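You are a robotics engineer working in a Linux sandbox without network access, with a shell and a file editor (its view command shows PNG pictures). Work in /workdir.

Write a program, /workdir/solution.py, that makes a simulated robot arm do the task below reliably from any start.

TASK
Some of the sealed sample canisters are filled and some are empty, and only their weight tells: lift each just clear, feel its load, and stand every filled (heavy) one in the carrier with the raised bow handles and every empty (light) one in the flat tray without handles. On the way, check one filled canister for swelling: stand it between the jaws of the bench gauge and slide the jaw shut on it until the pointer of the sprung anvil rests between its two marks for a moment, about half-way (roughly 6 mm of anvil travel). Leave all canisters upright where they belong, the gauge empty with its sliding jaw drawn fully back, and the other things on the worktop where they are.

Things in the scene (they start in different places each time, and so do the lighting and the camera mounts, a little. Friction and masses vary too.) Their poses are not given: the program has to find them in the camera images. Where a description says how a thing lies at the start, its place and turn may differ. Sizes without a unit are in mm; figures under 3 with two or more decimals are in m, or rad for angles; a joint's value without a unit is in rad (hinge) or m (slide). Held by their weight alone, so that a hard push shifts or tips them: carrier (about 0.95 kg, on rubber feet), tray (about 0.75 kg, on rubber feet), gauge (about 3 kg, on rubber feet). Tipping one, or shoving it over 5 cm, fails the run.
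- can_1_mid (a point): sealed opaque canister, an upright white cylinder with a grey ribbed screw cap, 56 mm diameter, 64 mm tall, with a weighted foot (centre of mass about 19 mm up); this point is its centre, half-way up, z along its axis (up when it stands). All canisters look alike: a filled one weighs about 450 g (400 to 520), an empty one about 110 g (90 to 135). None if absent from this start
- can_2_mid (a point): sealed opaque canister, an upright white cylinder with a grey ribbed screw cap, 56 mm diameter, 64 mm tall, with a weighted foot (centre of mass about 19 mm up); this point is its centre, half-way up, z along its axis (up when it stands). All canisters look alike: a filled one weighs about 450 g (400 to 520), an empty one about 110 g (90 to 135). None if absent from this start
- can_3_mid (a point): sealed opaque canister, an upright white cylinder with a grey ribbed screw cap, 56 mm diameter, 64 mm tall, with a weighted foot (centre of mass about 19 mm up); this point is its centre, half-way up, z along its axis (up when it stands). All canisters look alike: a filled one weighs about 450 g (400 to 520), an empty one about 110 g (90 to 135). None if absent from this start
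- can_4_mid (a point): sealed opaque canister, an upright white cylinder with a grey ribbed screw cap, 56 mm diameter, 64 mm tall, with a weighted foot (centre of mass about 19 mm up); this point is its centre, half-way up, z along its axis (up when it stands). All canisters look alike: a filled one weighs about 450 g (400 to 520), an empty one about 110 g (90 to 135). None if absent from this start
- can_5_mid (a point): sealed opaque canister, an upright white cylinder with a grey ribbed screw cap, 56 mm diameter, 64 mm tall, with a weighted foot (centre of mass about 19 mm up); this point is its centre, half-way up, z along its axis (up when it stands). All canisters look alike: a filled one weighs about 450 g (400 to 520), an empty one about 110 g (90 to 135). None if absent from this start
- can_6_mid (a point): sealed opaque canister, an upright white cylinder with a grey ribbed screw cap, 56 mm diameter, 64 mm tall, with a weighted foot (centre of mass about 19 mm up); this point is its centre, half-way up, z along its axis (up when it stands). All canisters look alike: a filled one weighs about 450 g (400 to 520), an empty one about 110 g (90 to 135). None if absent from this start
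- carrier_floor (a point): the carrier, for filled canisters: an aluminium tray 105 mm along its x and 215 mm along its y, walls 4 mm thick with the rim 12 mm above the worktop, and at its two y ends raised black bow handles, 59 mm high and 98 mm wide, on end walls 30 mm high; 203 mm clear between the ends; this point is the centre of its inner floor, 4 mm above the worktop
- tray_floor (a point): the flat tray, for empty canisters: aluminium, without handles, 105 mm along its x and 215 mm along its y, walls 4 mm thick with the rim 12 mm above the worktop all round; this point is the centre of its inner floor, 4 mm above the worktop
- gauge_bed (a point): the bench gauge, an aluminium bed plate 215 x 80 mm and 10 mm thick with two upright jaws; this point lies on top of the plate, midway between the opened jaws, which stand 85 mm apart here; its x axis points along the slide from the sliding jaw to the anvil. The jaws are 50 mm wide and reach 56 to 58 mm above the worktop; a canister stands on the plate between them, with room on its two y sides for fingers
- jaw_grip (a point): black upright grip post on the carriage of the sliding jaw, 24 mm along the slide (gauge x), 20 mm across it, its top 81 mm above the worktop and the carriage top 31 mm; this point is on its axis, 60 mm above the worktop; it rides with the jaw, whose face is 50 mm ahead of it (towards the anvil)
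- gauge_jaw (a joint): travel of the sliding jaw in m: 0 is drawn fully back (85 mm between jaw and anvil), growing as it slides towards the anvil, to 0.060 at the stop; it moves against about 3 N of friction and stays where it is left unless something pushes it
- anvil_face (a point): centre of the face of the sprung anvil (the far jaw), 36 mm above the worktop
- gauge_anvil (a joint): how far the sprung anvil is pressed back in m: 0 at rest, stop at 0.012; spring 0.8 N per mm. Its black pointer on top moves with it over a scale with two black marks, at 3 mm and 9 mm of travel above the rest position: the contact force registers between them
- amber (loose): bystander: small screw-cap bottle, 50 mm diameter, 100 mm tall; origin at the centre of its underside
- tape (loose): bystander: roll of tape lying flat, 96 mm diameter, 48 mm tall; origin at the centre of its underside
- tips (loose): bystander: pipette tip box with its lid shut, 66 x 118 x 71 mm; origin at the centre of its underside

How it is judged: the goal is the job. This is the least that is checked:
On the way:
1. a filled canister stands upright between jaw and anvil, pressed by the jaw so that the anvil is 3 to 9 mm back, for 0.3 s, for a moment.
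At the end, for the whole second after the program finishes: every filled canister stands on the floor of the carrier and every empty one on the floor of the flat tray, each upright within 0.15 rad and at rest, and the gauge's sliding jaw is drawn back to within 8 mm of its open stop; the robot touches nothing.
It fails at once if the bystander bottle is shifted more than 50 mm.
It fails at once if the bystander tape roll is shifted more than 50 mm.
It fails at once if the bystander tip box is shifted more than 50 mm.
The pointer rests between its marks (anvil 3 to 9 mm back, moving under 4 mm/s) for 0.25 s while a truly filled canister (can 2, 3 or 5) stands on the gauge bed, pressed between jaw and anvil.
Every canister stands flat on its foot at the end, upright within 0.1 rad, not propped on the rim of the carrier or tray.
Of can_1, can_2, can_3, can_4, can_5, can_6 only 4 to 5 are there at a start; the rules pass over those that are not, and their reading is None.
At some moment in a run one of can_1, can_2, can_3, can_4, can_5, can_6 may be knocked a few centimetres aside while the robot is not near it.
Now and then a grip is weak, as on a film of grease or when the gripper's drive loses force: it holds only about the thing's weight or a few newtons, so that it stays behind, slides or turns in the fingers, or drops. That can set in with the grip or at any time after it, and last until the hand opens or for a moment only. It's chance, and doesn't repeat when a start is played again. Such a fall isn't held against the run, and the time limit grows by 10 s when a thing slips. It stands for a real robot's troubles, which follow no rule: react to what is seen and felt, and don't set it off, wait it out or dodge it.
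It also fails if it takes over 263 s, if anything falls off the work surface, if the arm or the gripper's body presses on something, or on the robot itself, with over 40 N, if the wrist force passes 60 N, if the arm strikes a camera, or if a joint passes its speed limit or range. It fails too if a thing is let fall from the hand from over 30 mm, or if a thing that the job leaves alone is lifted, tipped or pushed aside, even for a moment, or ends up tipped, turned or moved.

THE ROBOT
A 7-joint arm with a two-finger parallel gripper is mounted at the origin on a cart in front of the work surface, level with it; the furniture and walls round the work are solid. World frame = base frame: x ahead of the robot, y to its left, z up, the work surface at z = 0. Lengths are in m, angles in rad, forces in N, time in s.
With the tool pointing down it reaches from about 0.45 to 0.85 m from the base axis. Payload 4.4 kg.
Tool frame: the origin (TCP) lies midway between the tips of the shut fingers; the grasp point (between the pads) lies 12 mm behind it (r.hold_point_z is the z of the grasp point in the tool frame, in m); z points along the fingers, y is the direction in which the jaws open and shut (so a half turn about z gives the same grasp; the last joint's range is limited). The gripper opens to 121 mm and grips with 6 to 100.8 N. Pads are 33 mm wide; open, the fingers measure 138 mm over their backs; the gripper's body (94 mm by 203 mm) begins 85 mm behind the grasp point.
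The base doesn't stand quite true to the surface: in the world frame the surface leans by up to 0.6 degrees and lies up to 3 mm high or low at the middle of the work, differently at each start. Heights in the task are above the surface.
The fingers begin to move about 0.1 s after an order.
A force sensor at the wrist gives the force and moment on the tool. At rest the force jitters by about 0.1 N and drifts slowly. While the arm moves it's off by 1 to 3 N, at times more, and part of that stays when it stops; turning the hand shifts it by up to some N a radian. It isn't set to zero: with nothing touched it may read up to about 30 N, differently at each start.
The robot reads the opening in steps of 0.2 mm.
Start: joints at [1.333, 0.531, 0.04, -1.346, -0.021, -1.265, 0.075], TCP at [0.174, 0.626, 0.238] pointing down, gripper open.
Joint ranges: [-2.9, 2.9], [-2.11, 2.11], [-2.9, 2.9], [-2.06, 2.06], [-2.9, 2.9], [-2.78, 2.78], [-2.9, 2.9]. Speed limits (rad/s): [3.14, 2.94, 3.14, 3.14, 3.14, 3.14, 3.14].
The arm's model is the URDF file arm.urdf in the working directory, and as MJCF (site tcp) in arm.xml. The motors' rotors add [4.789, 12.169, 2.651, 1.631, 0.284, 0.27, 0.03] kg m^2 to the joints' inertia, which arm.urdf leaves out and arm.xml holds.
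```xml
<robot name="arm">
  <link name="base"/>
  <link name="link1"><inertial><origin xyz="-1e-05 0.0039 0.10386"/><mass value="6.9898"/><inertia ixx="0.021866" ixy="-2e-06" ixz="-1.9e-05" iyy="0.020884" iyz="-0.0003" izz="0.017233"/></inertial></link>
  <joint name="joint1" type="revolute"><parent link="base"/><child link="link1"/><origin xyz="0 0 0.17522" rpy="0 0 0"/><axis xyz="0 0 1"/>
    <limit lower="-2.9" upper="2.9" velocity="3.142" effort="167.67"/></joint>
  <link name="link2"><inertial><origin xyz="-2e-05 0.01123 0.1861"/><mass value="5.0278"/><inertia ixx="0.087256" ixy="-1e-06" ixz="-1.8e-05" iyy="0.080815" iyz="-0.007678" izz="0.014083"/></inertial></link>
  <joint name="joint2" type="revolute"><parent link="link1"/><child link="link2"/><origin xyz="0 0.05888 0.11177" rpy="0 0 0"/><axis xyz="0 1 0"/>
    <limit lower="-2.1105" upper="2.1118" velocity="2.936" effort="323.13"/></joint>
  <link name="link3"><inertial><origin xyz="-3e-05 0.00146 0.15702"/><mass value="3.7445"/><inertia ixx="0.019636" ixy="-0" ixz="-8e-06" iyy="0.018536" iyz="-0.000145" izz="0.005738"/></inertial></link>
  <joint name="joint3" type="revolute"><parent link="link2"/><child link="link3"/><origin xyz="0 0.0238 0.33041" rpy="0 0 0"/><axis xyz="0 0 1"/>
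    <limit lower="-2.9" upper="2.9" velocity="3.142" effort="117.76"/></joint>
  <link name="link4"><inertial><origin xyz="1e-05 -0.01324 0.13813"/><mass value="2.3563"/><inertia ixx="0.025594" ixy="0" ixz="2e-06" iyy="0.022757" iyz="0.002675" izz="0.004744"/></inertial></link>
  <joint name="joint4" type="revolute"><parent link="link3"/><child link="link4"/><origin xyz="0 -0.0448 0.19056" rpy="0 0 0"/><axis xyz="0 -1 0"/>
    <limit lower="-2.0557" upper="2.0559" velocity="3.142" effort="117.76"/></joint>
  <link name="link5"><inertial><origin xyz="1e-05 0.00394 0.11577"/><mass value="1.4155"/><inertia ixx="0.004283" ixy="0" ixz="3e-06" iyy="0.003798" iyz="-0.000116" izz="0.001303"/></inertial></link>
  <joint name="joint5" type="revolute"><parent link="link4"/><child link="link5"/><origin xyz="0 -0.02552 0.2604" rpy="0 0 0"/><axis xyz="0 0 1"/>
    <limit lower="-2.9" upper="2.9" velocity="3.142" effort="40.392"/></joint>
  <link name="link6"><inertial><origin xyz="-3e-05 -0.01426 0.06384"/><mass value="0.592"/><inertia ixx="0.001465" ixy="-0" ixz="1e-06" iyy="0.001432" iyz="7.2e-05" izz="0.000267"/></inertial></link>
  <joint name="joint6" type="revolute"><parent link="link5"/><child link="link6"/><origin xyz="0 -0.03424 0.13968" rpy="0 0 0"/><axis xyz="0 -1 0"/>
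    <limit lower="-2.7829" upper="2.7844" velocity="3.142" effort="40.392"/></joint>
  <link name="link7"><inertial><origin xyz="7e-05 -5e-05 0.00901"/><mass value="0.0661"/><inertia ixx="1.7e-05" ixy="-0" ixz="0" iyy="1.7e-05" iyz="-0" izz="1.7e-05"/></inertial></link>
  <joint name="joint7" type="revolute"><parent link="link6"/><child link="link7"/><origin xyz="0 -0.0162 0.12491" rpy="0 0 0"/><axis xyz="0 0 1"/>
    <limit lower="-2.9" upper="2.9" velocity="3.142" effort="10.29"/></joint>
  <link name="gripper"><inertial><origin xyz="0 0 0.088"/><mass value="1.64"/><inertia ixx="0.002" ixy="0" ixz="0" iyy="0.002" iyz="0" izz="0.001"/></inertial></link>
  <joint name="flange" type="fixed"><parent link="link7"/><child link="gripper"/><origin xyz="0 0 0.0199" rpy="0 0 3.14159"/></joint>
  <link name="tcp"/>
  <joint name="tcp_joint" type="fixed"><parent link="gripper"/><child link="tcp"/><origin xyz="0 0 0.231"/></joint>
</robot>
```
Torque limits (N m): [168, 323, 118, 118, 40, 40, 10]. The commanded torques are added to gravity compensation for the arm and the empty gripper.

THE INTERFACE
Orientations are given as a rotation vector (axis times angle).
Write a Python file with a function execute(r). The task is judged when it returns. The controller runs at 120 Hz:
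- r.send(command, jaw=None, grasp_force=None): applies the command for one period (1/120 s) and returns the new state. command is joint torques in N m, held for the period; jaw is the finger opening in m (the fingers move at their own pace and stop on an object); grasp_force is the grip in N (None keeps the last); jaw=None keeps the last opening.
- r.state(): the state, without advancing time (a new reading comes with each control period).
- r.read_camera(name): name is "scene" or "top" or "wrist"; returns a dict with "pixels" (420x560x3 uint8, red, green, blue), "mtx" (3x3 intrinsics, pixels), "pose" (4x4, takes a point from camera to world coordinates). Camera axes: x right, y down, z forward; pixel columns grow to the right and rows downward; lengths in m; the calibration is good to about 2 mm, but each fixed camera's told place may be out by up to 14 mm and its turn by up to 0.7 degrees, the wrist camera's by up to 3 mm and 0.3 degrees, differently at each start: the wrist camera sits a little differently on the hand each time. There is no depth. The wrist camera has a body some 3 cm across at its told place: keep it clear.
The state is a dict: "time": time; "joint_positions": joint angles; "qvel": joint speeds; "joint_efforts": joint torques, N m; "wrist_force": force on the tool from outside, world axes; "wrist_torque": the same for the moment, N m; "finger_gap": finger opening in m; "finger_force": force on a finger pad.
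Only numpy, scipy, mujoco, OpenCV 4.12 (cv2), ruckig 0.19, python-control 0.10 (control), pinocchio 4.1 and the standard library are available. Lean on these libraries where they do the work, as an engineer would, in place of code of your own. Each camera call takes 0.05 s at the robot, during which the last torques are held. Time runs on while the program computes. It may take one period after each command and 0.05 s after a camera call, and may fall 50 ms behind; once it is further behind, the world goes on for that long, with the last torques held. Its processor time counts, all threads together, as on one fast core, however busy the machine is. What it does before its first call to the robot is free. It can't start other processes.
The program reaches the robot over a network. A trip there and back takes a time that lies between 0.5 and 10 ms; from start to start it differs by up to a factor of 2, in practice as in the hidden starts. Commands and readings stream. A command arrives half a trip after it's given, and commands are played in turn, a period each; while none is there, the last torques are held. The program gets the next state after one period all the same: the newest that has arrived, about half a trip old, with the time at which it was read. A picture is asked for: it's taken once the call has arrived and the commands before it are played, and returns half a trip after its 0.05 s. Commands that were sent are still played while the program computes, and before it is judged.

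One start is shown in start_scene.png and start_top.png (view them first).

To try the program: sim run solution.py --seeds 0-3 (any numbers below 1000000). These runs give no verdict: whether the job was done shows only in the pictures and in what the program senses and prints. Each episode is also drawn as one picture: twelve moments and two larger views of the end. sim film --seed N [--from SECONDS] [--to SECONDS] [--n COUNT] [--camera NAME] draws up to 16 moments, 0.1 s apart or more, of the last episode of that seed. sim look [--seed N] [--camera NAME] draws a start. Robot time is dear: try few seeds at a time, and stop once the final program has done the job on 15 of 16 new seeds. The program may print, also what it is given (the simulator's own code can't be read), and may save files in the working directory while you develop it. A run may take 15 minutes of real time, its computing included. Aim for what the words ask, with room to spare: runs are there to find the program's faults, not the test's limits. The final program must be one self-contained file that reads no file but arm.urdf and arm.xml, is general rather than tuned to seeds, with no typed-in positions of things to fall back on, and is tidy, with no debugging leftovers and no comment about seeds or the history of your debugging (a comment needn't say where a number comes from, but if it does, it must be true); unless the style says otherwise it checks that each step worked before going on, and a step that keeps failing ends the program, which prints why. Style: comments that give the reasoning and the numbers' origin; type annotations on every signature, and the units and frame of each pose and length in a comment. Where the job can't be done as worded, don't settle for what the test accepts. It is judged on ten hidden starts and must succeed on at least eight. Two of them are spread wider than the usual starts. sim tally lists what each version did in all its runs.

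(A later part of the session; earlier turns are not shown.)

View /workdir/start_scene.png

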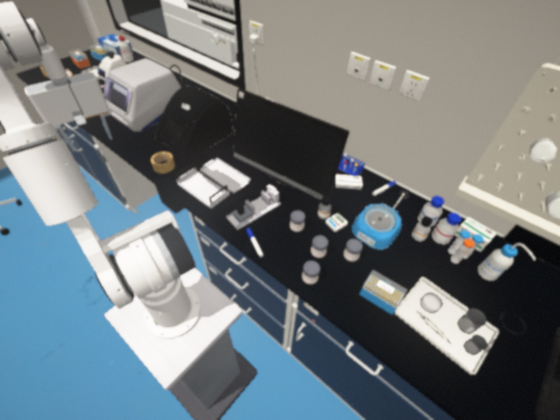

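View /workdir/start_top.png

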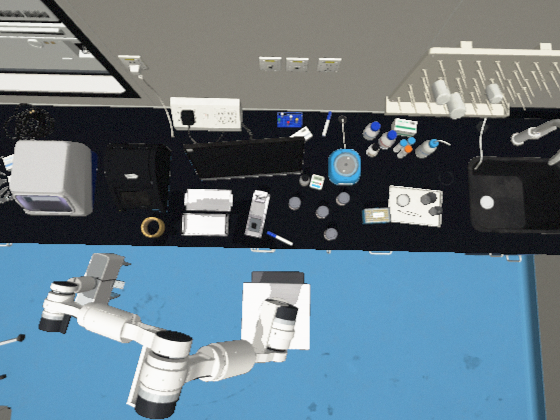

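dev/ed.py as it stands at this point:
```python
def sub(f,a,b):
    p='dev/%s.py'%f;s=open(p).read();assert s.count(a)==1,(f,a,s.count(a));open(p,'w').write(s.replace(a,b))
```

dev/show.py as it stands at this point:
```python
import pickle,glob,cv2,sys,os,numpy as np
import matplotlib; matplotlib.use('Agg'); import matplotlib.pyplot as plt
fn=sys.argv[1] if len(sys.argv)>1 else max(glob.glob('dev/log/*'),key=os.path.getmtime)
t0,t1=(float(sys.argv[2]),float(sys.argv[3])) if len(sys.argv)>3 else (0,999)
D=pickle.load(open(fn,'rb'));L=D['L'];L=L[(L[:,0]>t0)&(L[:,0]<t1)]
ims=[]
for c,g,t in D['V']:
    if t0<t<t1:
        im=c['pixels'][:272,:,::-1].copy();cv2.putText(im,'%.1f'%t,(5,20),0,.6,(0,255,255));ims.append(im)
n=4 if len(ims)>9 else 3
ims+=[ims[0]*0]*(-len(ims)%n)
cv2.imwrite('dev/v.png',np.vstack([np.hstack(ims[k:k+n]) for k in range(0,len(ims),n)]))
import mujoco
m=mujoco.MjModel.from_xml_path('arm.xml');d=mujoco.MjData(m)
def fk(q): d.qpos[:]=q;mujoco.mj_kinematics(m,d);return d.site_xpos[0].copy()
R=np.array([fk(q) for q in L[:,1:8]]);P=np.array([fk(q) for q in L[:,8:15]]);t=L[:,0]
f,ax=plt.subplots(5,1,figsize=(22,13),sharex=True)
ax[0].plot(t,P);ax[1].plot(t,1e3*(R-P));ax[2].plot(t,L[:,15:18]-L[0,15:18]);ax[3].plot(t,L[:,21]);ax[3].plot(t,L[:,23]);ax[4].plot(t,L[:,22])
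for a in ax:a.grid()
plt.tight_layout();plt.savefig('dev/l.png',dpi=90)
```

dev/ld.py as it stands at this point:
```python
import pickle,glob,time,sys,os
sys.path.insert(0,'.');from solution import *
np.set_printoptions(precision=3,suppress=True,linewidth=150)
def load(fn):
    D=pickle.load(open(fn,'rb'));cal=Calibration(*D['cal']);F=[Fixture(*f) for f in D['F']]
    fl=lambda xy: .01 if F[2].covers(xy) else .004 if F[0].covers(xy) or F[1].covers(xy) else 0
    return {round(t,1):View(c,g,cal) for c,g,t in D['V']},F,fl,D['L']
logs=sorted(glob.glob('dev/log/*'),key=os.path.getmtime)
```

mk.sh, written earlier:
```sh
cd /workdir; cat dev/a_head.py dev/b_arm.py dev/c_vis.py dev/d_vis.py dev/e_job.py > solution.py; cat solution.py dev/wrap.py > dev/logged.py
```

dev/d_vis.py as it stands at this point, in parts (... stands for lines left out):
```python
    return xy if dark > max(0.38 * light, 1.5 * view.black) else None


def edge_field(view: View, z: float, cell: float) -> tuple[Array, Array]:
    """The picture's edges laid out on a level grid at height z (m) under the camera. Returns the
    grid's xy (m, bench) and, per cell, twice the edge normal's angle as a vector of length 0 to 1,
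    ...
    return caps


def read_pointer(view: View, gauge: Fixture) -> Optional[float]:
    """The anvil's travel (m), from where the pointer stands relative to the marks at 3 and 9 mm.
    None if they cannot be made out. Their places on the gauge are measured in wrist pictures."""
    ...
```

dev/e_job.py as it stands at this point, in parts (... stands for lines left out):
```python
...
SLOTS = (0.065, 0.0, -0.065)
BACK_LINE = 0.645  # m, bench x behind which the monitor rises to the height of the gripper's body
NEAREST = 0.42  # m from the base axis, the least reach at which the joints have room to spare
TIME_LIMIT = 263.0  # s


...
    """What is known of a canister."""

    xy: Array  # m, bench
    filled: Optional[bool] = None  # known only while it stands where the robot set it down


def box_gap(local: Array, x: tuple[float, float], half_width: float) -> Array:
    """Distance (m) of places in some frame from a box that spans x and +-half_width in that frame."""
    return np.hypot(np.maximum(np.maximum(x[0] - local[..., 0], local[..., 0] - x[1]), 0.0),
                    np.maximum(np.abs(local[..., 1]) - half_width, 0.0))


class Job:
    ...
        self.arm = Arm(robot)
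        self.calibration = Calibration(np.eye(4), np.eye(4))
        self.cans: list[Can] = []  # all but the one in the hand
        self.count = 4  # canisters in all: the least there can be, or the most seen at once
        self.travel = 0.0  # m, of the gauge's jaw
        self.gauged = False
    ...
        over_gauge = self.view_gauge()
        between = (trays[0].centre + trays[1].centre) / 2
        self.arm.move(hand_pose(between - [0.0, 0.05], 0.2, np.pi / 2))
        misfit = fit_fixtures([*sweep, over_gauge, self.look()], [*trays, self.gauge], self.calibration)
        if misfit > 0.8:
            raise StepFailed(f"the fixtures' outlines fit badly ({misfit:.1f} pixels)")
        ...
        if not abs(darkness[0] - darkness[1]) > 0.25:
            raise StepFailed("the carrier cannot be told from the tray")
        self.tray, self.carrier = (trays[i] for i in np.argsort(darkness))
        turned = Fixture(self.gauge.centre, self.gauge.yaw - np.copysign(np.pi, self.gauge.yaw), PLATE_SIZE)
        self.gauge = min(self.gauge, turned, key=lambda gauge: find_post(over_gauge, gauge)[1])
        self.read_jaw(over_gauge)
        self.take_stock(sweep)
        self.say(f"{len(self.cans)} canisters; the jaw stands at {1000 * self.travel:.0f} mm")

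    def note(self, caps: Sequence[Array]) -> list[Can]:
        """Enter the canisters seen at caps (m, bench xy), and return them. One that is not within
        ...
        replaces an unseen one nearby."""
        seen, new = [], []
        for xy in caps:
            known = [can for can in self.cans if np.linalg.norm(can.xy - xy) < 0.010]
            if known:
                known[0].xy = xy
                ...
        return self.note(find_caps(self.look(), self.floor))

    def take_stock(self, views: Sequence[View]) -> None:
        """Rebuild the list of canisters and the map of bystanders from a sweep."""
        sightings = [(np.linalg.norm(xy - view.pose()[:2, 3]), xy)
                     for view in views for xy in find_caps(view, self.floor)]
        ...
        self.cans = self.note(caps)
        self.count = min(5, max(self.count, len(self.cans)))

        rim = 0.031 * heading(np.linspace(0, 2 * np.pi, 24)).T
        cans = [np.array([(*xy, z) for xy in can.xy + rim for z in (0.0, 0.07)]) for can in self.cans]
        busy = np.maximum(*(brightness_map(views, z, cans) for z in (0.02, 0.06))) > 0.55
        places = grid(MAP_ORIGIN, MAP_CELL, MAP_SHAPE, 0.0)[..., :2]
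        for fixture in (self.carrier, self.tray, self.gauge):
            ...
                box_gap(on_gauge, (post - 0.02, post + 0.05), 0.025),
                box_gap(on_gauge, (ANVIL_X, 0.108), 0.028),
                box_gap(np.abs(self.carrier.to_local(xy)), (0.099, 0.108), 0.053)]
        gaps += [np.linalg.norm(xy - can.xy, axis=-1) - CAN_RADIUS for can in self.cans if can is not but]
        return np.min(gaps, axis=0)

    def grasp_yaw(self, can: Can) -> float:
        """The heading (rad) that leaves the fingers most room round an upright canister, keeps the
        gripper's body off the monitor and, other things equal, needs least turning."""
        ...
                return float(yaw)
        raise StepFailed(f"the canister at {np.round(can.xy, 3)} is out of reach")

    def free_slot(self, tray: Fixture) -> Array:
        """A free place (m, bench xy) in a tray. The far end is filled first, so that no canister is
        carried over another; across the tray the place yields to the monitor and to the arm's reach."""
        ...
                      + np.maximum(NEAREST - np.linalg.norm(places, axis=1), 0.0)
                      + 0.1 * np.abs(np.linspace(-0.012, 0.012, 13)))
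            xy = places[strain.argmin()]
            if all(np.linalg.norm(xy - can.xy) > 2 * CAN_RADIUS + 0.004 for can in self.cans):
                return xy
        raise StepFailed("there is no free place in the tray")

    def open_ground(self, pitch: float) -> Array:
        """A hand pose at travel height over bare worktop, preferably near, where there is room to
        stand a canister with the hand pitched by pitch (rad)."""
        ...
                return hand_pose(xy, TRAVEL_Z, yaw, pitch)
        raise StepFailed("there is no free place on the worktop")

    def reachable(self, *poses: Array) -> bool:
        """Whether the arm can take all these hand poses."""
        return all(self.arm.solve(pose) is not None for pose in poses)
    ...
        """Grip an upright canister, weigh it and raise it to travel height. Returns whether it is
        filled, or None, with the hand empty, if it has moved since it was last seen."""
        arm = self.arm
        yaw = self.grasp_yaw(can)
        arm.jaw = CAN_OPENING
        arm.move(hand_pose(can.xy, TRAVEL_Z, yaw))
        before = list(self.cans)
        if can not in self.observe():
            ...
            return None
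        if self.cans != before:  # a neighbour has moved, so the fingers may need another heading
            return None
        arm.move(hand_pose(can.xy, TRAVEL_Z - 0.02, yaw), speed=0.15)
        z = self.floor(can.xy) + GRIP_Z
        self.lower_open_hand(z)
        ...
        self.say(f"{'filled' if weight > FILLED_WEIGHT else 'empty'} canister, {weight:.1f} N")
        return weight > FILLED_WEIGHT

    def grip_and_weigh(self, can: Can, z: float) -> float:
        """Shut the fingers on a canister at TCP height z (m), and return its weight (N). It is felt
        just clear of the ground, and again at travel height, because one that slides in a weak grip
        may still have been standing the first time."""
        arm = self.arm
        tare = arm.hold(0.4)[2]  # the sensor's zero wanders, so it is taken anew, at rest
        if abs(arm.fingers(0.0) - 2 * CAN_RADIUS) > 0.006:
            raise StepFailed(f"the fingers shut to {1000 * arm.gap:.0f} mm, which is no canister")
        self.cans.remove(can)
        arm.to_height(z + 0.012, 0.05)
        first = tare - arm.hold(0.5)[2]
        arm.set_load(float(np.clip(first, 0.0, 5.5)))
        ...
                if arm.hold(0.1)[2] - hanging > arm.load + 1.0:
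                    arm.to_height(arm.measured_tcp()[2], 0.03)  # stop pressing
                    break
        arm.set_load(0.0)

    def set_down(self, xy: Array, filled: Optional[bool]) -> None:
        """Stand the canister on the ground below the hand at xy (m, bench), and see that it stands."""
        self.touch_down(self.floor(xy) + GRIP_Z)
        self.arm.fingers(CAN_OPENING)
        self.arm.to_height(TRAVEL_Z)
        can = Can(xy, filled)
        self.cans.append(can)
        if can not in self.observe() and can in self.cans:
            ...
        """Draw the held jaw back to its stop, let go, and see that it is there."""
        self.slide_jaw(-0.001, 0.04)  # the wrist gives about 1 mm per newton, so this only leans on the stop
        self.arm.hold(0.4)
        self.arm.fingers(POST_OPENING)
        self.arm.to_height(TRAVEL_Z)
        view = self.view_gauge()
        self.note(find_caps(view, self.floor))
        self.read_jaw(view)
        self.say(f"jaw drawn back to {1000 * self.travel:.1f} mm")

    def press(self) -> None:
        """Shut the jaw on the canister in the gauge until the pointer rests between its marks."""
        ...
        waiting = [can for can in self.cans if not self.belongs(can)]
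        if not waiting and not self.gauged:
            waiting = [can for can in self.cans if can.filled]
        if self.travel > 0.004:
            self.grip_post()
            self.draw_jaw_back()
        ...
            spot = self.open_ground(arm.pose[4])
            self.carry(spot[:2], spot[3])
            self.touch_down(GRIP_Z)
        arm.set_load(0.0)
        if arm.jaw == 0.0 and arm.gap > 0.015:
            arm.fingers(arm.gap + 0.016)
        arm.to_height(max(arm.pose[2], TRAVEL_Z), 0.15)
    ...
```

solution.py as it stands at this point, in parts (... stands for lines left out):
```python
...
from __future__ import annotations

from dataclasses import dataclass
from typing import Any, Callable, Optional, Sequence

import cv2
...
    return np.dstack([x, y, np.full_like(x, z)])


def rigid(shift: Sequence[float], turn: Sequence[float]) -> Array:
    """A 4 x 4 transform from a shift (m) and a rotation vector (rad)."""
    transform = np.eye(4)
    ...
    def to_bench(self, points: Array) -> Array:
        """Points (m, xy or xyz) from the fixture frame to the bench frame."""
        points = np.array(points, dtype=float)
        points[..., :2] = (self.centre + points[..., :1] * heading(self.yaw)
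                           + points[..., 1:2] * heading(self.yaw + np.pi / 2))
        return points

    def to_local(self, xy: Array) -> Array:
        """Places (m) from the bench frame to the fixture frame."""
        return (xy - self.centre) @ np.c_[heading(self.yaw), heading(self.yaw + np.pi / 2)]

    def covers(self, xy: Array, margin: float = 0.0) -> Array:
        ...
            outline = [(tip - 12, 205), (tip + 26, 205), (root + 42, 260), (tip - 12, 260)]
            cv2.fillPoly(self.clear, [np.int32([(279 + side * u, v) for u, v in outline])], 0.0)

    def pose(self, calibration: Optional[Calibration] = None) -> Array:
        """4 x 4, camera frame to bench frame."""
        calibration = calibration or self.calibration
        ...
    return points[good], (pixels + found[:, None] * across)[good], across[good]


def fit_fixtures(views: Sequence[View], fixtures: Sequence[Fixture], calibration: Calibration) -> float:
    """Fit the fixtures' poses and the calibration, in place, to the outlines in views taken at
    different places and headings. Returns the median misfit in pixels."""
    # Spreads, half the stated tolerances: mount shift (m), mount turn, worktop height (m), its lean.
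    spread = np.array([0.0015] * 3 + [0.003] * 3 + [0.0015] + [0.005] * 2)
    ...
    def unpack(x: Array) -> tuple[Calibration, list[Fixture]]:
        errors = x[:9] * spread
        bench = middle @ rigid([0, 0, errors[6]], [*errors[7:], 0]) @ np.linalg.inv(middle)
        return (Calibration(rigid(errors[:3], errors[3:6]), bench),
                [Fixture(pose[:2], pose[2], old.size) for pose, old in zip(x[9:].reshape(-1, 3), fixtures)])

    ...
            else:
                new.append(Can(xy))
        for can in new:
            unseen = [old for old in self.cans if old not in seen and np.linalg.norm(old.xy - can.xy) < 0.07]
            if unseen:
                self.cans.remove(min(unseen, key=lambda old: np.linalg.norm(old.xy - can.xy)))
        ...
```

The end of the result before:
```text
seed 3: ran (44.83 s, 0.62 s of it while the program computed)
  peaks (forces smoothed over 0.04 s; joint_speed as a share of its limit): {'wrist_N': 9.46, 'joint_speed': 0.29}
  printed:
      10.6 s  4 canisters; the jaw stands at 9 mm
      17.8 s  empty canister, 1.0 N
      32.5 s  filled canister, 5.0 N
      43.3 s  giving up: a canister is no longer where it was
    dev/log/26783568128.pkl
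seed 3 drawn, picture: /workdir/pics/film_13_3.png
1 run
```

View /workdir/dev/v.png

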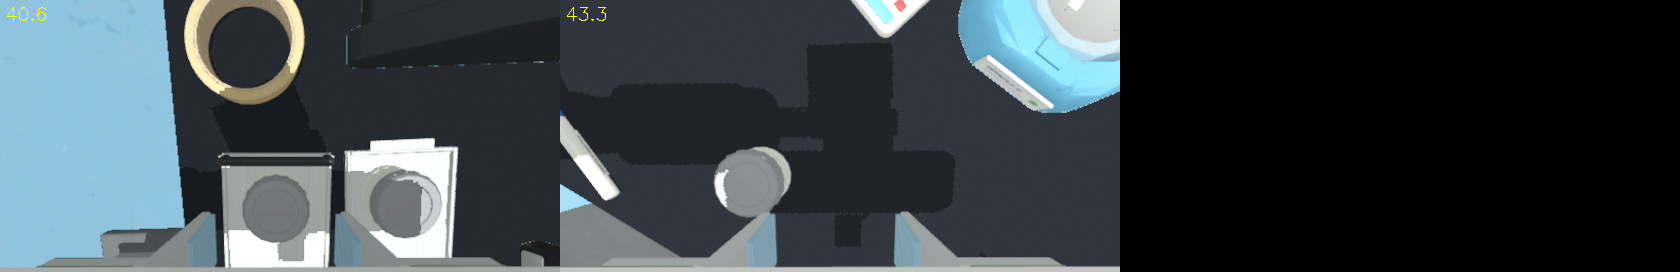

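```bash
cd /workdir; python - <<'E'
import sys;sys.path.insert(0,'dev')
from ed import sub
sub('e_job','np.linalg.norm(old.xy - can.xy) < 0.07]','np.linalg.norm(old.xy - can.xy) < 0.11]')
E
sh dev/mk.sh; cat solution.py > dev/s1.py; cat >> dev/s1.py <<'E'
_put=Job.put_in_tray; _su=Job.set_up; N=[0]
def su(self): _su(self); self.gauged=True; self.travel=0
def put(self,filled):
    N[0]+=1
    if N[0]!=3: return _put(self,filled)
    arm=self.arm;spot=self.open_ground(1.2); print('spot',spot)
    self.carry(spot[:2],spot[3]); arm.move(spot); self.touch_down(0.034); arm.fingers(0.08); arm.to_height(TRAVEL_Z)
    arm.move(hand_pose(spot,TRAVEL_Z,spot[3])); self.look()
    self.arm.move(hand_pose(spot,TRAVEL_Z,0.3)); self.look(); self.sweep(); raise SystemExit
Job.put_in_tray=put; Job.set_up=su
E
cat dev/wrap.py >> dev/s1.py; sim run dev/s1.py --seeds 3; python dev/show.py $(ls -t dev/log/* | head -1) 52 200
```

View /workdir/dev/v.png

```text
seed 3: stopped at 69.58 s: the program stopped with an error, or used up its computing time (69.58 s, 0.83 s of it while the program computed)
  peaks (forces smoothed over 0.04 s; joint_speed as a share of its limit): {'wrist_N': 7.65, 'joint_speed': 0.43}
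  printed:
      10.7 s  4 canisters; the jaw stands at 9 mm
      17.9 s  empty canister, 1.2 N
      33.1 s  filled canister, 5.1 N
      43.8 s  the canister has moved
      49.6 s  empty canister, 1.3 N
    spot [ 0.465 -0.155  0.135  0.8    1.2  ]
    dev/log/26923569117.pkl
seed 3 drawn, picture: /workdir/pics/film_14_3.png
1 run
```

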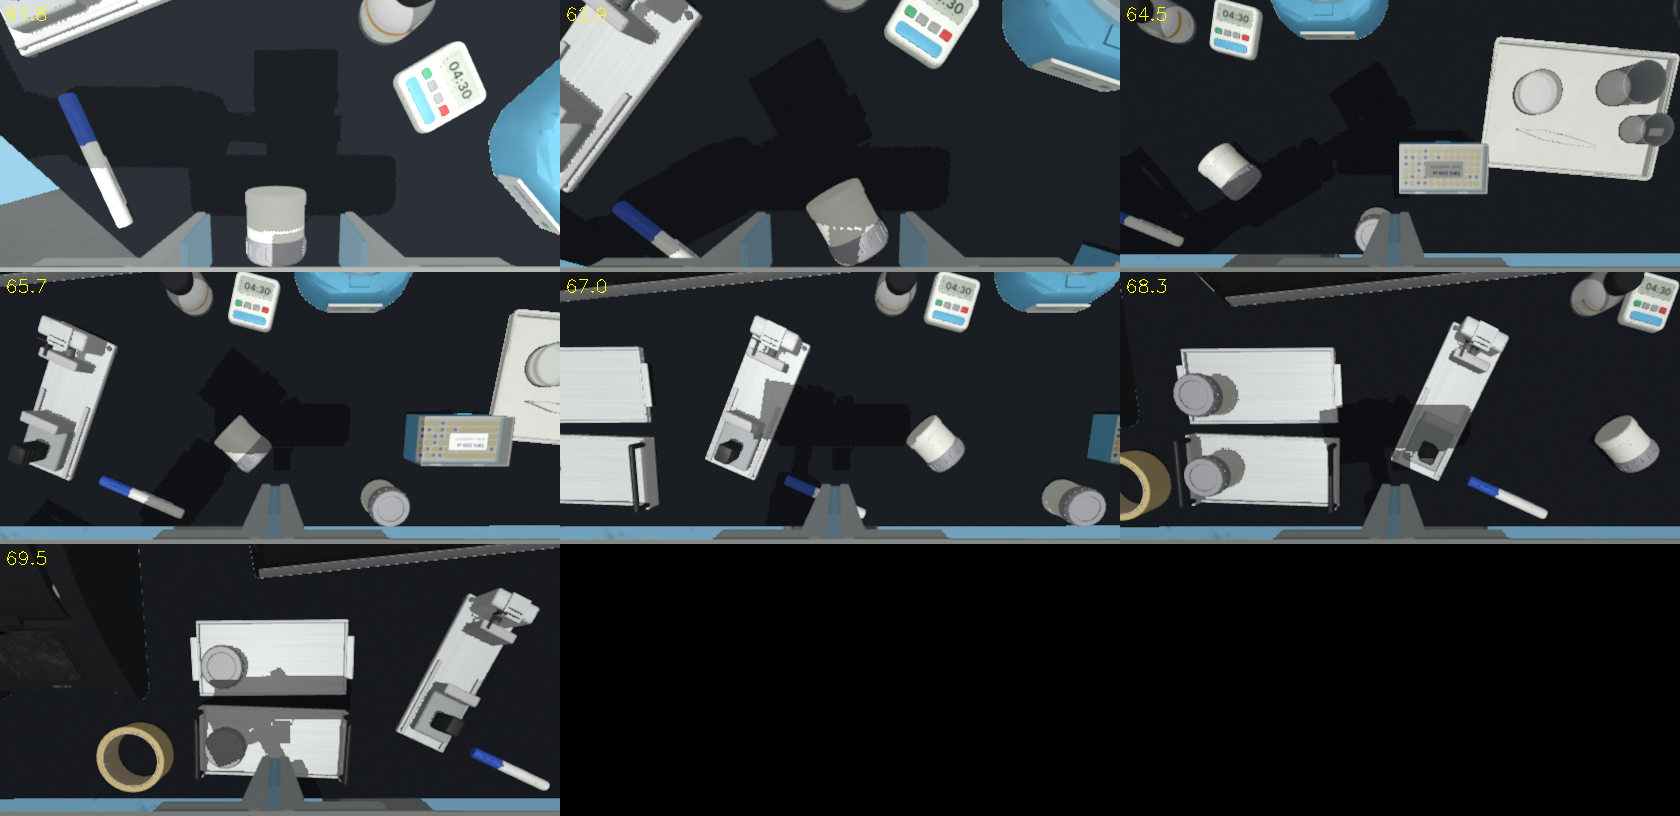

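```bash
cd /workdir; cat > dev/e4.py <<'E'
from ed import sub
# ---- vision
s=open('dev/d_vis.py').read()
a=s.index('def edge_field(');b=s.index('def read_pointer(')
s=s[:a]+'''def edge_field(grey: Array, clear: Array) -> Array:
    """Per pixel, twice the angle of the edge's normal (from the row axis towards the column axis) as
    a vector of length 0 to 1. Doubling makes dark-on-bright and bright-on-dark edges alike."""
    level = cv2.GaussianBlur(np.log(grey + 20), (0, 0), 0.8)
    down, right = cv2.Sobel(level, -1, 0, 1, scale=1 / 8), cv2.Sobel(level, -1, 1, 0, scale=1 / 8)
    scale = (cv2.erode(clear, np.ones((5, 5))) > 0.99) / (down**2 + right**2 + 0.03**2)
    return np.dstack([(down**2 - right**2) * scale, 2 * down * right * scale])


def find_caps(view: View, floor: Callable[[Array], float]) -> list[Array]:
    """Places (m, bench xy) of the upright canisters in a view: round outlines of the right size with
    the cap's ring inside. floor gives the height (m) of what a canister stands on at a place."""
    cell, z, camera = 0.0015, CAN_HEIGHT + 0.002, view.pose()[:3, 3]
    half = 0.85 * (camera[2] - z)  # the lens sees about 40 degrees to each side
    low = np.maximum(camera[:2] - half, MAP_ORIGIN)
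    high = np.minimum(camera[:2] + half, MAP_ORIGIN + MAP_CELL * np.array(MAP_SHAPE))
    points = grid(low, cell, np.int32((high - low) / cell), z)
    field = edge_field(view.sample(view.grey, points), view.sample(view.clear, points))
    angles = np.linspace(0, 2 * np.pi, 120, endpoint=False)
    circle = np.zeros((41, 41, 2), np.float32)
    np.add.at(circle, tuple(np.int32(np.round(CAN_RADIUS / cell * heading(angles))) + 20),
              heading(2 * angles).T / len(angles))
    score = sum(cv2.filter2D(field[..., k], -1, circle[..., k], borderType=cv2.BORDER_CONSTANT) for k in (0, 1))
    caps: list[Array] = []
    for xy in points[(score > 0.3) & (score == cv2.dilate(score, np.ones((5, 5))))][:, :2]:
        top = floor(xy) + CAN_HEIGHT
        xy = fit_cap(view, camera[:2] + (xy - camera[:2]) * (camera[2] - top) / (camera[2] - z), top)
        if xy is not None and all(np.linalg.norm(xy - other) > CAN_RADIUS for other in caps):
            caps.append(xy)
    return caps


def score_lying(view: View, centres: Array, axis: float) -> Array:
    """How much each of centres (m, bench xyz) looks like a canister on its side with its cap towards
    the heading axis (rad): up to 0.7 for its outline and 0.3 for the step from white body to grey
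    cap. NaN where the view does not show it whole."""
    along = np.r_[heading(axis), 0.0]
    towards = view.pose()[:3, 3] - centres
    ahead = towards @ along
    up = towards - ahead[:, None] * along
    up /= np.linalg.norm(up, axis=1, keepdims=True)
    side = np.cross(along, up)

    def surface(length: Array, angle: Array) -> Array:
        """Points on the mantle, length (m) along the axis and angle (rad) round from the camera."""
        return (centres[:, None] + length[..., None] * along
                + CAN_RADIUS * (np.cos(angle)[..., None] * up[:, None] + np.sin(angle)[..., None] * side[:, None]))

    # The outline: both sides, and of each end the near half of its rim, or the far half if it faces the camera.
    run, arc, half = np.linspace(-0.027, 0.027, 8), np.linspace(-1.0, 1.0, 8), CAN_HEIGHT / 2
    lines = [surface(run, np.full(8, sign * np.pi / 2)) for sign in (-1, 1)]
    lines += [surface(np.full(8, sign * half), arc + np.pi * (sign * ahead > half)[:, None]) for sign in (-1, 1)]
    pixels = view.project(np.stack(lines, axis=1))
    tangents = np.gradient(pixels, axis=2).reshape(len(centres), -1, 2)
    pixels = pixels.reshape(tangents.shape)
    doubled = -2 * np.arctan2(tangents[..., 1], tangents[..., 0])
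    field = read(view.edges, pixels)
    outline = np.mean(field[..., 0] * np.cos(doubled) + field[..., 1] * np.sin(doubled), axis=1)
    # The cap takes up the last 20 mm, and is darker than the body by a quarter or more.
    body, cap = (view.sample(view.grey, surface(np.full(8, half - back), 0.8 * arc)) + 10 for back in (0.026, 0.012))
    step = np.clip(np.median(np.log(body / cap), axis=1) / 0.25, 0.0, 1.0)
    return np.where(read(view.clear, pixels).mean(axis=1) > 0.9, 0.7 * outline + 0.3 * step, np.nan)


def find_lying(views: Sequence[View], centres: Array, axes: Array) -> tuple[float, Array, float]:
    """The score, centre (m, bench xy) and axis heading (rad) of the best match for a canister on its
    side, among all pairs of centres (m, bench xyz) and axes (rad) and then finely round the best."""
    for _ in range(2):
        scores = np.array([[score_lying(view, centres, axis) for axis in axes] for view in views])
        mean = np.nansum(scores, axis=0) / np.maximum(np.sum(~np.isnan(scores), axis=0), 1)
        turn, place = np.unravel_index(mean.argmax(), mean.shape)
        best = float(mean.max()), centres[place, :2], float(axes[turn])
        centres = centres[place] + patch((-0.004, 0.004), (-0.004, 0.004), 0.0).reshape(-1, 3)
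        axes = axes[turn] + np.radians(np.arange(-10, 11, 2))
    return best


'''+s[b:]
open('dev/d_vis.py','w').write(s)
sub('c_vis','''    def pose(self,''','''    @cached_property
    def edges(self) -> Array:
        """The picture's edge field."""
        return edge_field(self.grey, self.clear)

    def pose(self,''')
sub('a_head','from typing','from functools import cached_property\nfrom typing')
sub('c_vis','''def fit_fixtures(views: Sequence[View], fixtures: Sequence[Fixture], calibration: Calibration) -> float:
    """Fit the fixtures' poses and the calibration, in place, to the outlines in views taken at
    different places and headings. Returns the median misfit in pixels."""''','''def fit_fixtures(views: Sequence[View], fixtures: Sequence[Fixture], calibrate: bool) -> float:
    """Fit the fixtures' poses, in place, to their outlines in the views, and return the median misfit
    in pixels. calibrate also fits the views' calibration, which needs different places and headings."""
    calibration = views[0].calibration''')
sub('c_vis','''        return (Calibration(rigid(errors[:3], errors[3:6]), bench),''','''        return (Calibration(rigid(errors[:3], errors[3:6]), bench) if calibrate else calibration,''')
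# ---- job
s=open('dev/e_job.py').read()
def cut(start,end,new):
    global s
    a=s.index(start);b=s.index(end,a);s=s[:a]+new+s[b:]
def rep(a,b):
    global s
    assert s.count(a)==1,(a,s.count(a));s=s.replace(a,b)
rep("self.look()], [*trays, self.gauge], self.calibration)","self.look()], [*trays, self.gauge], calibrate=True)")
rep('''    filled: Optional[bool] = None  # known only while it stands where the robot set it down
''','''    filled: Optional[bool] = None  # known only while it stands where the robot set it down
    axis: Optional[float] = None  # rad, heading from foot to cap if it lies on its side

    @property
    def radius(self) -> float:
        """The radius (m) of a circle round it, seen from above."""
        return CAN_RADIUS if self.axis is None else float(np.hypot(CAN_RADIUS, CAN_HEIGHT / 2))
''')
rep('''TIME_LIMIT =''','''# rad. With its centre of mass 19 mm up, a canister falls back on its foot from a tilt of up to
# atan(28 / 19) = 56 degrees. Turning a lying one by this much leaves it tilted by 38.
RIGHTING_PITCH = 0.9
JAW_BACK = 0.005  # m, travel up to which the jaw counts as drawn back: 8 mm less the reading's error
TIME_LIMIT =''')
rep('''        self.count = 4''','''        self.holding = False  # whether a canister was gripped and has not been let go
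        self.count = 4''')
rep("known = [can for can in self.cans if np.linalg.norm(can.xy - xy) < 0.010]","known = [can for can in self.cans if can.axis is None and np.linalg.norm(can.xy - xy) < 0.010]")
rep("        self.take_stock(sweep)\n","        self.take_stock(sweep)\n        self.map_bystanders(sweep)\n")
rep("Rebuild the list of canisters and the map of bystanders from a sweep.","Rebuild the list of upright canisters from a sweep.")
rep('''        rim = 0.031 * heading(np.linspace(0, 2 * np.pi, 24)).T
        cans = [np.array([(*xy, z) for xy in can.xy + rim for z in (0.0, 0.07)]) for can in self.cans]
''','''    def find_toppled(self, views: Sequence[View]) -> None:
        """Search a sweep for one canister on its side, wherever something bright is not accounted for."""
        places = grid(MAP_ORIGIN, MAP_CELL, MAP_SHAPE, 0.0)[::2, ::2, :2]
        bright = cv2.blur(brightness_map(views, 0.04), (15, 15))[::2, ::2] > 0.7
        places = places[bright & (self.clearance(places) > 0.018) & (places[..., 0] > 0.33)]
        centres = np.c_[places, [self.floor(xy) + CAN_RADIUS for xy in places]]
        score, xy, axis = find_lying(views, centres, np.radians(np.arange(0, 360, 15)))
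        if score > LYING_SCORE:
            self.say(f"a canister lies on its side at {np.round(xy, 3)}")
            self.cans.append(Can(xy, axis=axis))

    def map_bystanders(self, views: Sequence[View]) -> None:
        """Map whatever a sweep shows on the worktop besides the fixtures and the canisters."""
        rim = heading(np.linspace(0, 2 * np.pi, 24)).T
        cans = [np.array([(*xy, z) for xy in can.xy + (can.radius + 0.003) * rim for z in (0.0, 0.07)])
                for can in self.cans]
''')
rep("JAW_BACK =","LYING_SCORE = 0.6\nJAW_BACK =")
rep("np.linalg.norm(xy - can.xy, axis=-1) - CAN_RADIUS for","np.linalg.norm(xy - can.xy, axis=-1) - can.radius for")
cut("    def grasp_yaw(","    def free_slot(",'''    def grasp_merit(self, can: Can, yaw: float, width: float) -> float:
        """The room (m, 22 mm being plenty) that the open fingers have round a canister of that width
        (m) at heading yaw (rad), less a charge for bringing the gripper's body near the monitor."""
        fingers = [(x, side * (width / 2 + y)) for side in (-1, 1)
                   for x in np.linspace(-0.0165, 0.0165, 5) for y in (0.002, 0.02)]
        body = [(x, y) for x in (-0.047, 0.047) for y in (-0.102, 0.102)]
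        room = min(self.clearance(can.xy + turned(fingers, yaw), can).min(), 0.022)
        return room - 0.3 * max((can.xy + turned(body, yaw))[:, 0].max() - BACK_LINE, 0.0)

    def grasp_angles(self, can: Can) -> tuple[float, float]:
        """The best yaw and pitch (rad) for gripping an upright canister; other things equal, near
        the heading that it will be set down with. The hand leans only to reach one too near the base."""
        usual = self.gauge.yaw if self.gauge.covers(can.xy) else np.pi / 2 if self.floor(can.xy) else 0.6
        yaws = sorted(usual + np.radians(np.arange(-130, 60, 5)),
                      key=lambda yaw: 0.003 * abs(yaw - usual) - self.grasp_merit(can, yaw, 2 * CAN_RADIUS))
        for pitch in (0.0, -0.2):
            for yaw in yaws:
                if self.reachable(*(hand_pose(can.xy, z, yaw, pitch) for z in (GRIP_Z, TRAVEL_Z))):
                    return float(yaw), pitch
        raise StepFailed(f"the canister at {np.round(can.xy, 3)} is out of reach")

    def lying_grasp(self, can: Can) -> tuple[float, int]:
        """The best yaw (rad) for gripping a lying canister, and the quarter turns from its axis to that
        yaw. Odd turns grip it by its ends, which will do to move it, but not to stand it up."""
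        options = [(self.grasp_merit(can, can.axis + turns * np.pi / 2, CAN_HEIGHT if turns % 2 else 2 * CAN_RADIUS)
                    - 0.008 * (turns % 2) - 0.001 * abs(can.axis + turns * np.pi / 2),
                    can.axis + turns * np.pi / 2, turns) for turns in range(-6, 3)]
        for _, yaw, turns in sorted(options, reverse=True):
            if abs(yaw) < 2.4 and self.reachable(*(hand_pose(can.xy, z, yaw) for z in (LYING_GRIP_Z, TRAVEL_Z))):
                return yaw, turns % 4
        raise StepFailed(f"the canister at {np.round(can.xy, 3)} is out of reach")

''')
rep("POST_Z = ","LYING_GRIP_Z = 0.015  # m, puts the grasp point level with the axis of a canister on its side\nPOST_Z = ")
rep('''            if all(np.linalg.norm(xy - can.xy) > 2 * CAN_RADIUS + 0.004 for can in self.cans):
                return xy
''','''            if all(np.linalg.norm(xy - can.xy) > CAN_RADIUS + can.radius + 0.004 for can in self.cans):
                return xy
        for can in self.cans:  # one that is off its place is in the way, and has to be set down again
            if tray.covers(can.xy) and np.abs(tray.to_local(can.xy)[0] - SLOTS).min() > 0.004:
                can.filled = None
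''')
cut("    def open_ground(","    def reachable(",'''    def open_ground(self, pitch: float) -> Optional[Array]:
        """A hand pose at travel height over bare worktop, preferably near, where there is room to set
        a canister down with the hand pitched by pitch (rad). None if there is no such place."""
        places = grid((0.42, -0.5), 0.015, (12, 64), 0.0)[..., :2].reshape(-1, 2)
        good = (self.clearance(places) > 0.045) & (np.linalg.norm(places, axis=1) > NEAREST + 0.02)
        for fixture in (self.carrier, self.tray, self.gauge):
            good &= ~fixture.covers(places, 0.05)
        places = places[good]
        # What is low enough to hit things: the fingers and, when the hand leans far over, the ground
        # on which the canister rocks upright and the first 0.16 m under the gripper's body.
        low = [(x, y) for x in (-0.02, 0.0, 0.02) for y in (-0.05, 0.05)]
        if abs(pitch) > 0.5:
            low += [(-np.sign(pitch) * x, y) for x in np.linspace(0.06, 0.16, 6) for y in np.linspace(-0.1, 0.1, 11)]
        options = []
        for yaw in np.arange(-2.8, 2.0, 0.2):
            under = places[:, None] + turned(low, yaw)
            room = self.clearance(under).min(axis=1)
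            wrist = places - 0.38 * np.sin(pitch) * heading(yaw)  # it is 0.38 m behind the TCP
            merit = (np.minimum(room, 0.035) - 0.003 * abs(yaw - self.arm.pose[3])
                     - 0.03 * np.linalg.norm(places - self.arm.pose[:2], axis=1))
            fits = ((room > 0.008) & (under[..., 0].max(axis=1) < BACK_LINE) & (wrist[:, 0] < BACK_LINE - 0.08)
                    & (wrist[:, 1] < 0.45) & (np.linalg.norm(wrist, axis=1) > NEAREST + 0.02))
            options += [(value, xy, yaw) for value, xy in zip(merit[fits], places[fits])]
        for _, xy, yaw in sorted(options, key=lambda option: -option[0])[:100]:
            if self.reachable(*(hand_pose(xy, z, yaw, pitch) for z in (GRIP_Z, TRAVEL_Z)),
                              hand_pose(xy, TRAVEL_Z, yaw, self.arm.pose[4])):
                return hand_pose(xy, TRAVEL_Z, yaw, pitch)
        return None

''')
rep('''        yaw = self.grasp_yaw(can)
        arm.jaw = CAN_OPENING
        arm.move(hand_pose(can.xy, TRAVEL_Z, yaw))''','''        angles = self.grasp_angles(can)
        arm.jaw = CAN_OPENING
        arm.move(hand_pose(can.xy, TRAVEL_Z, *angles))''')
rep("TRAVEL_Z - 0.02, yaw)","TRAVEL_Z - 0.02, *angles)")
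rep('''        if abs(arm.fingers(0.0) - 2 * CAN_RADIUS) > 0.006:
            raise StepFailed(f"the fingers shut to {1000 * arm.gap:.0f} mm, which is no canister")
        self.cans.remove(can)
''','''        self.grip(can, 2 * CAN_RADIUS)
''')
rep('''    def grip_and_weigh(''','''    def grip(self, can: Can, width: float) -> None:
        """Shut the fingers on a canister, and check that they stop at its width (m)."""
        if abs(self.arm.fingers(0.0) - width) > 0.005:
            raise StepFailed(f"the fingers shut to {1000 * self.arm.gap:.0f} mm, not on a canister")
        self.cans.remove(can)
        self.holding = True

    def grip_and_weigh(''')
rep('''    def set_down(self''','''    def let_go(self) -> None:
        """Open the fingers off whatever they hold, and rise to travel height."""
        self.arm.set_load(0.0)
        if self.arm.jaw == 0.0 and self.arm.gap > 0.015:
            self.arm.fingers(self.arm.gap + CAN_OPENING - 2 * CAN_RADIUS)
        self.holding = False
        self.arm.to_height(max(self.arm.pose[2], TRAVEL_Z))

    def park(self, pitch: float, z: float) -> Array:
        """Set the canister in the hand on open worktop with the hand at pitch (rad), touch being due
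        at TCP height z (m). Returns the place (m, bench xy)."""
        spot = self.open_ground(pitch)
        if spot is None:
            raise StepFailed("there is no free place on the worktop")
        self.carry(spot[:2], spot[3])
        if self.arm.move(spot, until=self.dropped):
            raise StepFailed("the canister slipped out as it was turned")
        self.touch_down(z)
        self.let_go()
        return spot[:2]

    def stand_up(self, can: Can) -> None:
        """Grip a lying canister from above, lean the hand until the cap is well up, and let it rock
        onto its foot on open worktop. Without the room or the grip for that, just lay it there."""
        arm = self.arm
        yaw, _ = self.lying_grasp(can)
        arm.jaw = CAN_HEIGHT + 0.02
        arm.move(hand_pose(can.xy, 0.2, yaw))
        near = patch((-0.03, 0.03), (-0.03, 0.03), self.floor(can.xy) + CAN_RADIUS)[::3, ::3].reshape(-1, 3)
        score, can.xy, axis = find_lying([self.look()], near + [*can.xy, 0.0], np.radians(np.arange(0, 360, 10)))
        if score < LYING_SCORE:
            raise StepFailed("the lying canister is not to be seen from close by")
        can.axis = axis
        yaw, turns = self.lying_grasp(can)
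        width = CAN_HEIGHT if turns % 2 else 2 * CAN_RADIUS
        arm.jaw = width + CAN_OPENING - 2 * CAN_RADIUS
        arm.move(hand_pose(can.xy, TRAVEL_Z, yaw))
        self.lower_open_hand(self.floor(can.xy) + LYING_GRIP_Z)
        self.grip(can, width)
        if arm.to_height(TRAVEL_Z, 0.1, self.dropped):
            raise StepFailed("the canister slipped out as it was lifted")
        pitch = {0: RIGHTING_PITCH, 2: -RIGHTING_PITCH}.get(turns)  # a positive pitch raises the +x side
        if pitch is not None and self.open_ground(pitch) is not None:
            # The foot's rim touches with the centre 42 mm up, and the TCP is 8 mm below the centre.
            self.park(pitch, 0.034)
            arm.move(hand_pose(arm.pose, TRAVEL_Z, arm.pose[3]))
        else:
            self.park(0.0, LYING_GRIP_Z)
        self.review()

    def set_down(self''')
rep('''                    break
        arm.set_load(0.0)
''','''                    break
''')
rep('''        self.arm.fingers(CAN_OPENING)
        self.arm.to_height(TRAVEL_Z)
''','''        self.let_go()
''')
rep('''        self.arm.fingers(POST_OPENING)
        self.arm.to_height(TRAVEL_Z)
''','''        self.let_go()
''')
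rep('''        self.say(f"jaw drawn back to {1000 * self.travel:.1f} mm")
''','''        if self.travel > JAW_BACK:
            raise StepFailed(f"the jaw has only come back to {1000 * self.travel:.0f} mm")
        self.say(f"the jaw is drawn back to {1000 * self.travel:.1f} mm")
''')
cut("        if self.travel > 0.004:","    def run(",'''        if self.travel > JAW_BACK:
            self.grip_post()
            self.draw_jaw_back()
        elif not self.gauged and len(on_gauge) == 1 and on_gauge[0].filled:
            self.press()
        elif waiting:
            # First what is in the way, in the gauge or a tray; then from the trays' side outwards,
            # which clears the path for the rest; last a lying one, which needs room.
            self.sort(max(waiting, key=lambda can: (self.floor(can.xy), can.axis is None, can.xy[1])))
        else:
            return False
        return True

    def sort(self, can: Can) -> None:
        """Bring a canister one stage nearer to where it belongs."""
        if can.axis is not None:
            self.stand_up(can)
            return
        filled = self.take(can)
        if filled is None:
            return
        if abs(self.arm.pose[4]) > 0.1:  # a leaning hand has no room at the gauge, so it is gripped anew
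            self.cans.append(Can(self.park(self.arm.pose[4], GRIP_Z)))
        elif filled and not self.gauged:
            bed = self.gauge.to_bench([ANVIL_X - CAN_RADIUS - 0.012, 0.0])
            self.carry(bed, self.gauge.yaw)
            self.set_down(bed, True)
        else:
            self.put_in_tray(filled)

    def free_hand(self) -> None:
        """After a failed step: set a canister that is still held on the worktop, and rise clear."""
        arm = self.arm
        if self.holding and not self.dropped():
            arm.to_height(TRAVEL_Z, 0.15)
            self.park(arm.pose[4], GRIP_Z)
        self.let_go()
        if abs(arm.pose[4]) > 0.5:
            arm.move(hand_pose(arm.pose, TRAVEL_Z, arm.pose[3]))

    def review(self) -> None:
        """Look over the whole worktop again."""
        known, views = list(self.cans), self.sweep()
        fit_fixtures(views, [self.carrier, self.tray, self.gauge], calibrate=False)  # a fall may shift them
        self.read_jaw(min(views, key=lambda view: abs(view.pose()[1, 3] - self.gauge.centre[1])))
        self.take_stock(views)
        for can in known:  # a cap in deep shadow can be missed from afar, so look at each lost one closely
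            pose = hand_pose(can.xy, TRAVEL_Z, 0.0)
            if can not in self.cans and can.axis is None and len(self.cans) < self.count and self.reachable(pose):
                self.arm.jaw = CAN_OPENING
                self.arm.move(pose)
                self.cans.append(can)
                if can not in self.observe() and can in self.cans:
                    self.cans.remove(can)
        if len(self.cans) < self.count:
            self.find_toppled(views)
        if len(self.cans) == self.count:  # otherwise the lost one would be mapped as a bystander
            self.map_bystanders(views)

''')
rep('''        turned = Fixture(self.gauge.centre''','''        reverse = Fixture(self.gauge.centre''')
rep("min(self.gauge, turned,","min(self.gauge, reverse,")
open('dev/e_job.py','w').write(s)
sub('c_vis','''def rigid(''','''def turned(offsets: Any, yaw: float) -> Array:
    """Horizontal offsets (m, xy in the last axis) turned by yaw (rad)."""
    return np.asarray(offsets) @ np.array([heading(yaw), heading(yaw + np.pi / 2)])


def rigid(''')
sub('c_vis','''(self.centre + points[..., :1] * heading(self.yaw)
                           + points[..., 1:2] * heading(self.yaw + np.pi / 2))''','self.centre + turned(points[..., :2], self.yaw)')
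sub('c_vis','(xy - self.centre) @ np.c_[heading(self.yaw), heading(self.yaw + np.pi / 2)]','turned(xy - self.centre, -self.yaw)')
E
python dev/e4.py; sh dev/mk.sh; cat > dev/t6.py <<'E'
from ld import *
import solution,copy
class R:
    def state(s): return dict(time=0,joint_positions=np.array([1.333, 0.531, 0.04, -1.346, -0.021, -1.265, 0.075]),finger_gap=.12,wrist_force=np.zeros(3),qvel=np.zeros(7))
_f=solution.find_lying
def f(*a): r=_f(*a);print('   lying',len(a[1]),r);return r
solution.find_lying=f
for fn in logs[1:] if len(sys.argv)<2 else sys.argv[1:]:
    V,F,fl,L=load(fn);S=[v for v in V.values() if v.pose()[2,3]>.5]
    j=Job(R());j.carrier,j.tray,j.gauge=F;j.arm.pose=hand_pose((.5,0),.135,0);j.take_stock(S[:5]);j.map_bystanders(S[:5]);print(fn,len(j.cans),[j.open_ground(p) for p in (0,.9,-.9)])
    if len(S)<10: continue
    F2=copy.deepcopy(F);fit_fixtures(S[-5:],F2,False);print('   refit',[np.r_[1e3*(a.centre-b.centre),a.yaw-b.yaw].round(2) for a,b in zip(F,F2)])
    j.take_stock(S[-5:]);print('   ',[(1e3*min((t.to_local(c.xy) for t in F[:2]),key=lambda p:abs(p[1]))).round(1) for c in j.cans]);t=time.time();j.find_toppled(S[-5:]);print('   ',time.time()-t,[j.open_ground(p) for p in (0,.9,-.9)])
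V,F,fl,L=load('dev/log/26923569117.pkl')
for t in (61.8,62.9): f([V[t]],patch((.42,.48),(-.2,-.14),.028)[::3,::3].reshape(-1,3),np.radians(np.arange(0,360,10)))
E
python dev/t6.py
```

```text
dev/log/26442340099.pkl 4 [array([ 0.495, -0.005,  0.135,  0.2  ,  0.   ]), None, None]
   refit [array([ 0.15, -0.24,  0.  ]), array([-0.02, -0.02,  0.  ]), array([ 0.3, -0.1, -0. ])]
    [array([-0.2, 12.1]), array([-65.2,  12.1]), array([64.4, 12.2]), array([64.9, -0.2])]
   lying 1029 (0.46925712329935854, array([0.447, 0.304]), 0.0)
    1.158409833908081 [array([ 0.495, -0.005,  0.135,  0.2  ,  0.   ]), array([ 0.525, -0.11 ,  0.135,  0.8  ,  0.9  ]), array([ 0.465, -0.095,  0.135, -1.6  , -0.9  ])]
dev/log/26448882332.pkl 4 [array([0.54 , 0.085, 0.135, 0.   , 0.   ]), None, None]
   refit [array([-0.01,  0.53, -0.  ]), array([-0.03, -0.02, -0.  ]), array([ 0.17, -0.03,  0.  ])]
    [array([64.7, 12.1]), array([-65.5,  12. ]), array([-0.4, 12.1]), array([64.8,  0.1])]
   lying 1289 (0.48840119693153694, array([0.459, 0.178]), 0.0)
    1.6181669235229492 [array([0.54 , 0.085, 0.135, 0.   , 0.   ]), array([ 0.45 , -0.155,  0.135,  0.8  ,  0.9  ]), array([ 0.435, -0.155,  0.135, -1.6  , -0.9  ])]
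dev/log/26476593463.pkl 5 [array([0.555, 0.385, 0.135, 0.   , 0.   ]), None, None]
   refit [array([-0.03,  0.03,  0.  ]), array([-0.  ,  0.02,  0.  ]), array([ 0.16, -0.04, -0.  ])]
    [array([-65.4,  11.8]), array([-0. , 11.9]), array([70.2, 12.7]), array([64.8, -0.4]), array([-0.4, -0.3])]
   lying 695 (0.47902172693905887, array([0.477, 0.157]), 0.0)
    0.5788953304290771 [array([ 0.45 , -0.095,  0.135,  0.   ,  0.   ]), array([ 0.435, -0.125,  0.135,  1.6  ,  0.9  ]), array([ 0.435, -0.11 ,  0.135, -1.6  , -0.9  ])]
dev/log/26555527992.pkl 5 [array([ 0.555, -0.005,  0.135,  0.4  ,  0.   ]), None, None]
   refit [array([0.03, 2.15, 0.  ]), array([ 0.01, -0.03, -0.  ]), array([ 0.14, -0.03, -0.  ])]
    [array([-0.4, 12.1]), array([64.6, 12.1]), array([-65.6,   0.2]), array([64.8,  0.1]), array([-0.6, -0.1])]
   lying 922 (0.48421942967022913, array([0.508, 0.263]), 3.141592653589793)
    0.8844420909881592 [array([ 0.495, -0.005,  0.135,  0.   ,  0.   ]), array([ 0.525, -0.11 ,  0.135,  0.8  ,  0.9  ]), array([ 0.465, -0.08 ,  0.135, -1.6  , -0.9  ])]
dev/log/26678301749.pkl 5 [array([ 0.495,  0.07 ,  0.135, -1.2  ,  0.   ]), None, None]
dev/log/26783568128.pkl 4 [array([ 0.495, -0.005,  0.135,  0.2  ,  0.   ]), None, None]
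dev/log/26923569117.pkl 4 [array([ 0.495, -0.005,  0.135,  0.2  ,  0.   ]), None, None]
   refit [array([ 0.09, -0.02, -0.  ]), array([-0.05, -0.04,  0.  ]), array([0.04, 0.02, 0.  ])]
    [array([-734.9,   17.8]), array([65. , 12.4]), array([65.,  0.])]
   lying 1816 (0.9641714019503799, array([ 0.45, -0.17]), 3.9269908169872414)
   0.0 s  a canister lies on its side at [ 0.45 -0.17]
    2.1953487396240234 [array([ 0.495, -0.005,  0.135,  0.2  ,  0.   ]), array([ 0.555, -0.23 ,  0.135,  1.   ,  0.9  ]), array([ 0.54 , -0.215,  0.135, -2.   , -0.9  ])]
   lying 441 (0.6251013174578496, array([ 0.465, -0.154]), 0.8028514559173916)
   lying 441 (0.6250519785119615, array([ 0.466, -0.154]), 0.767944870877505)
```

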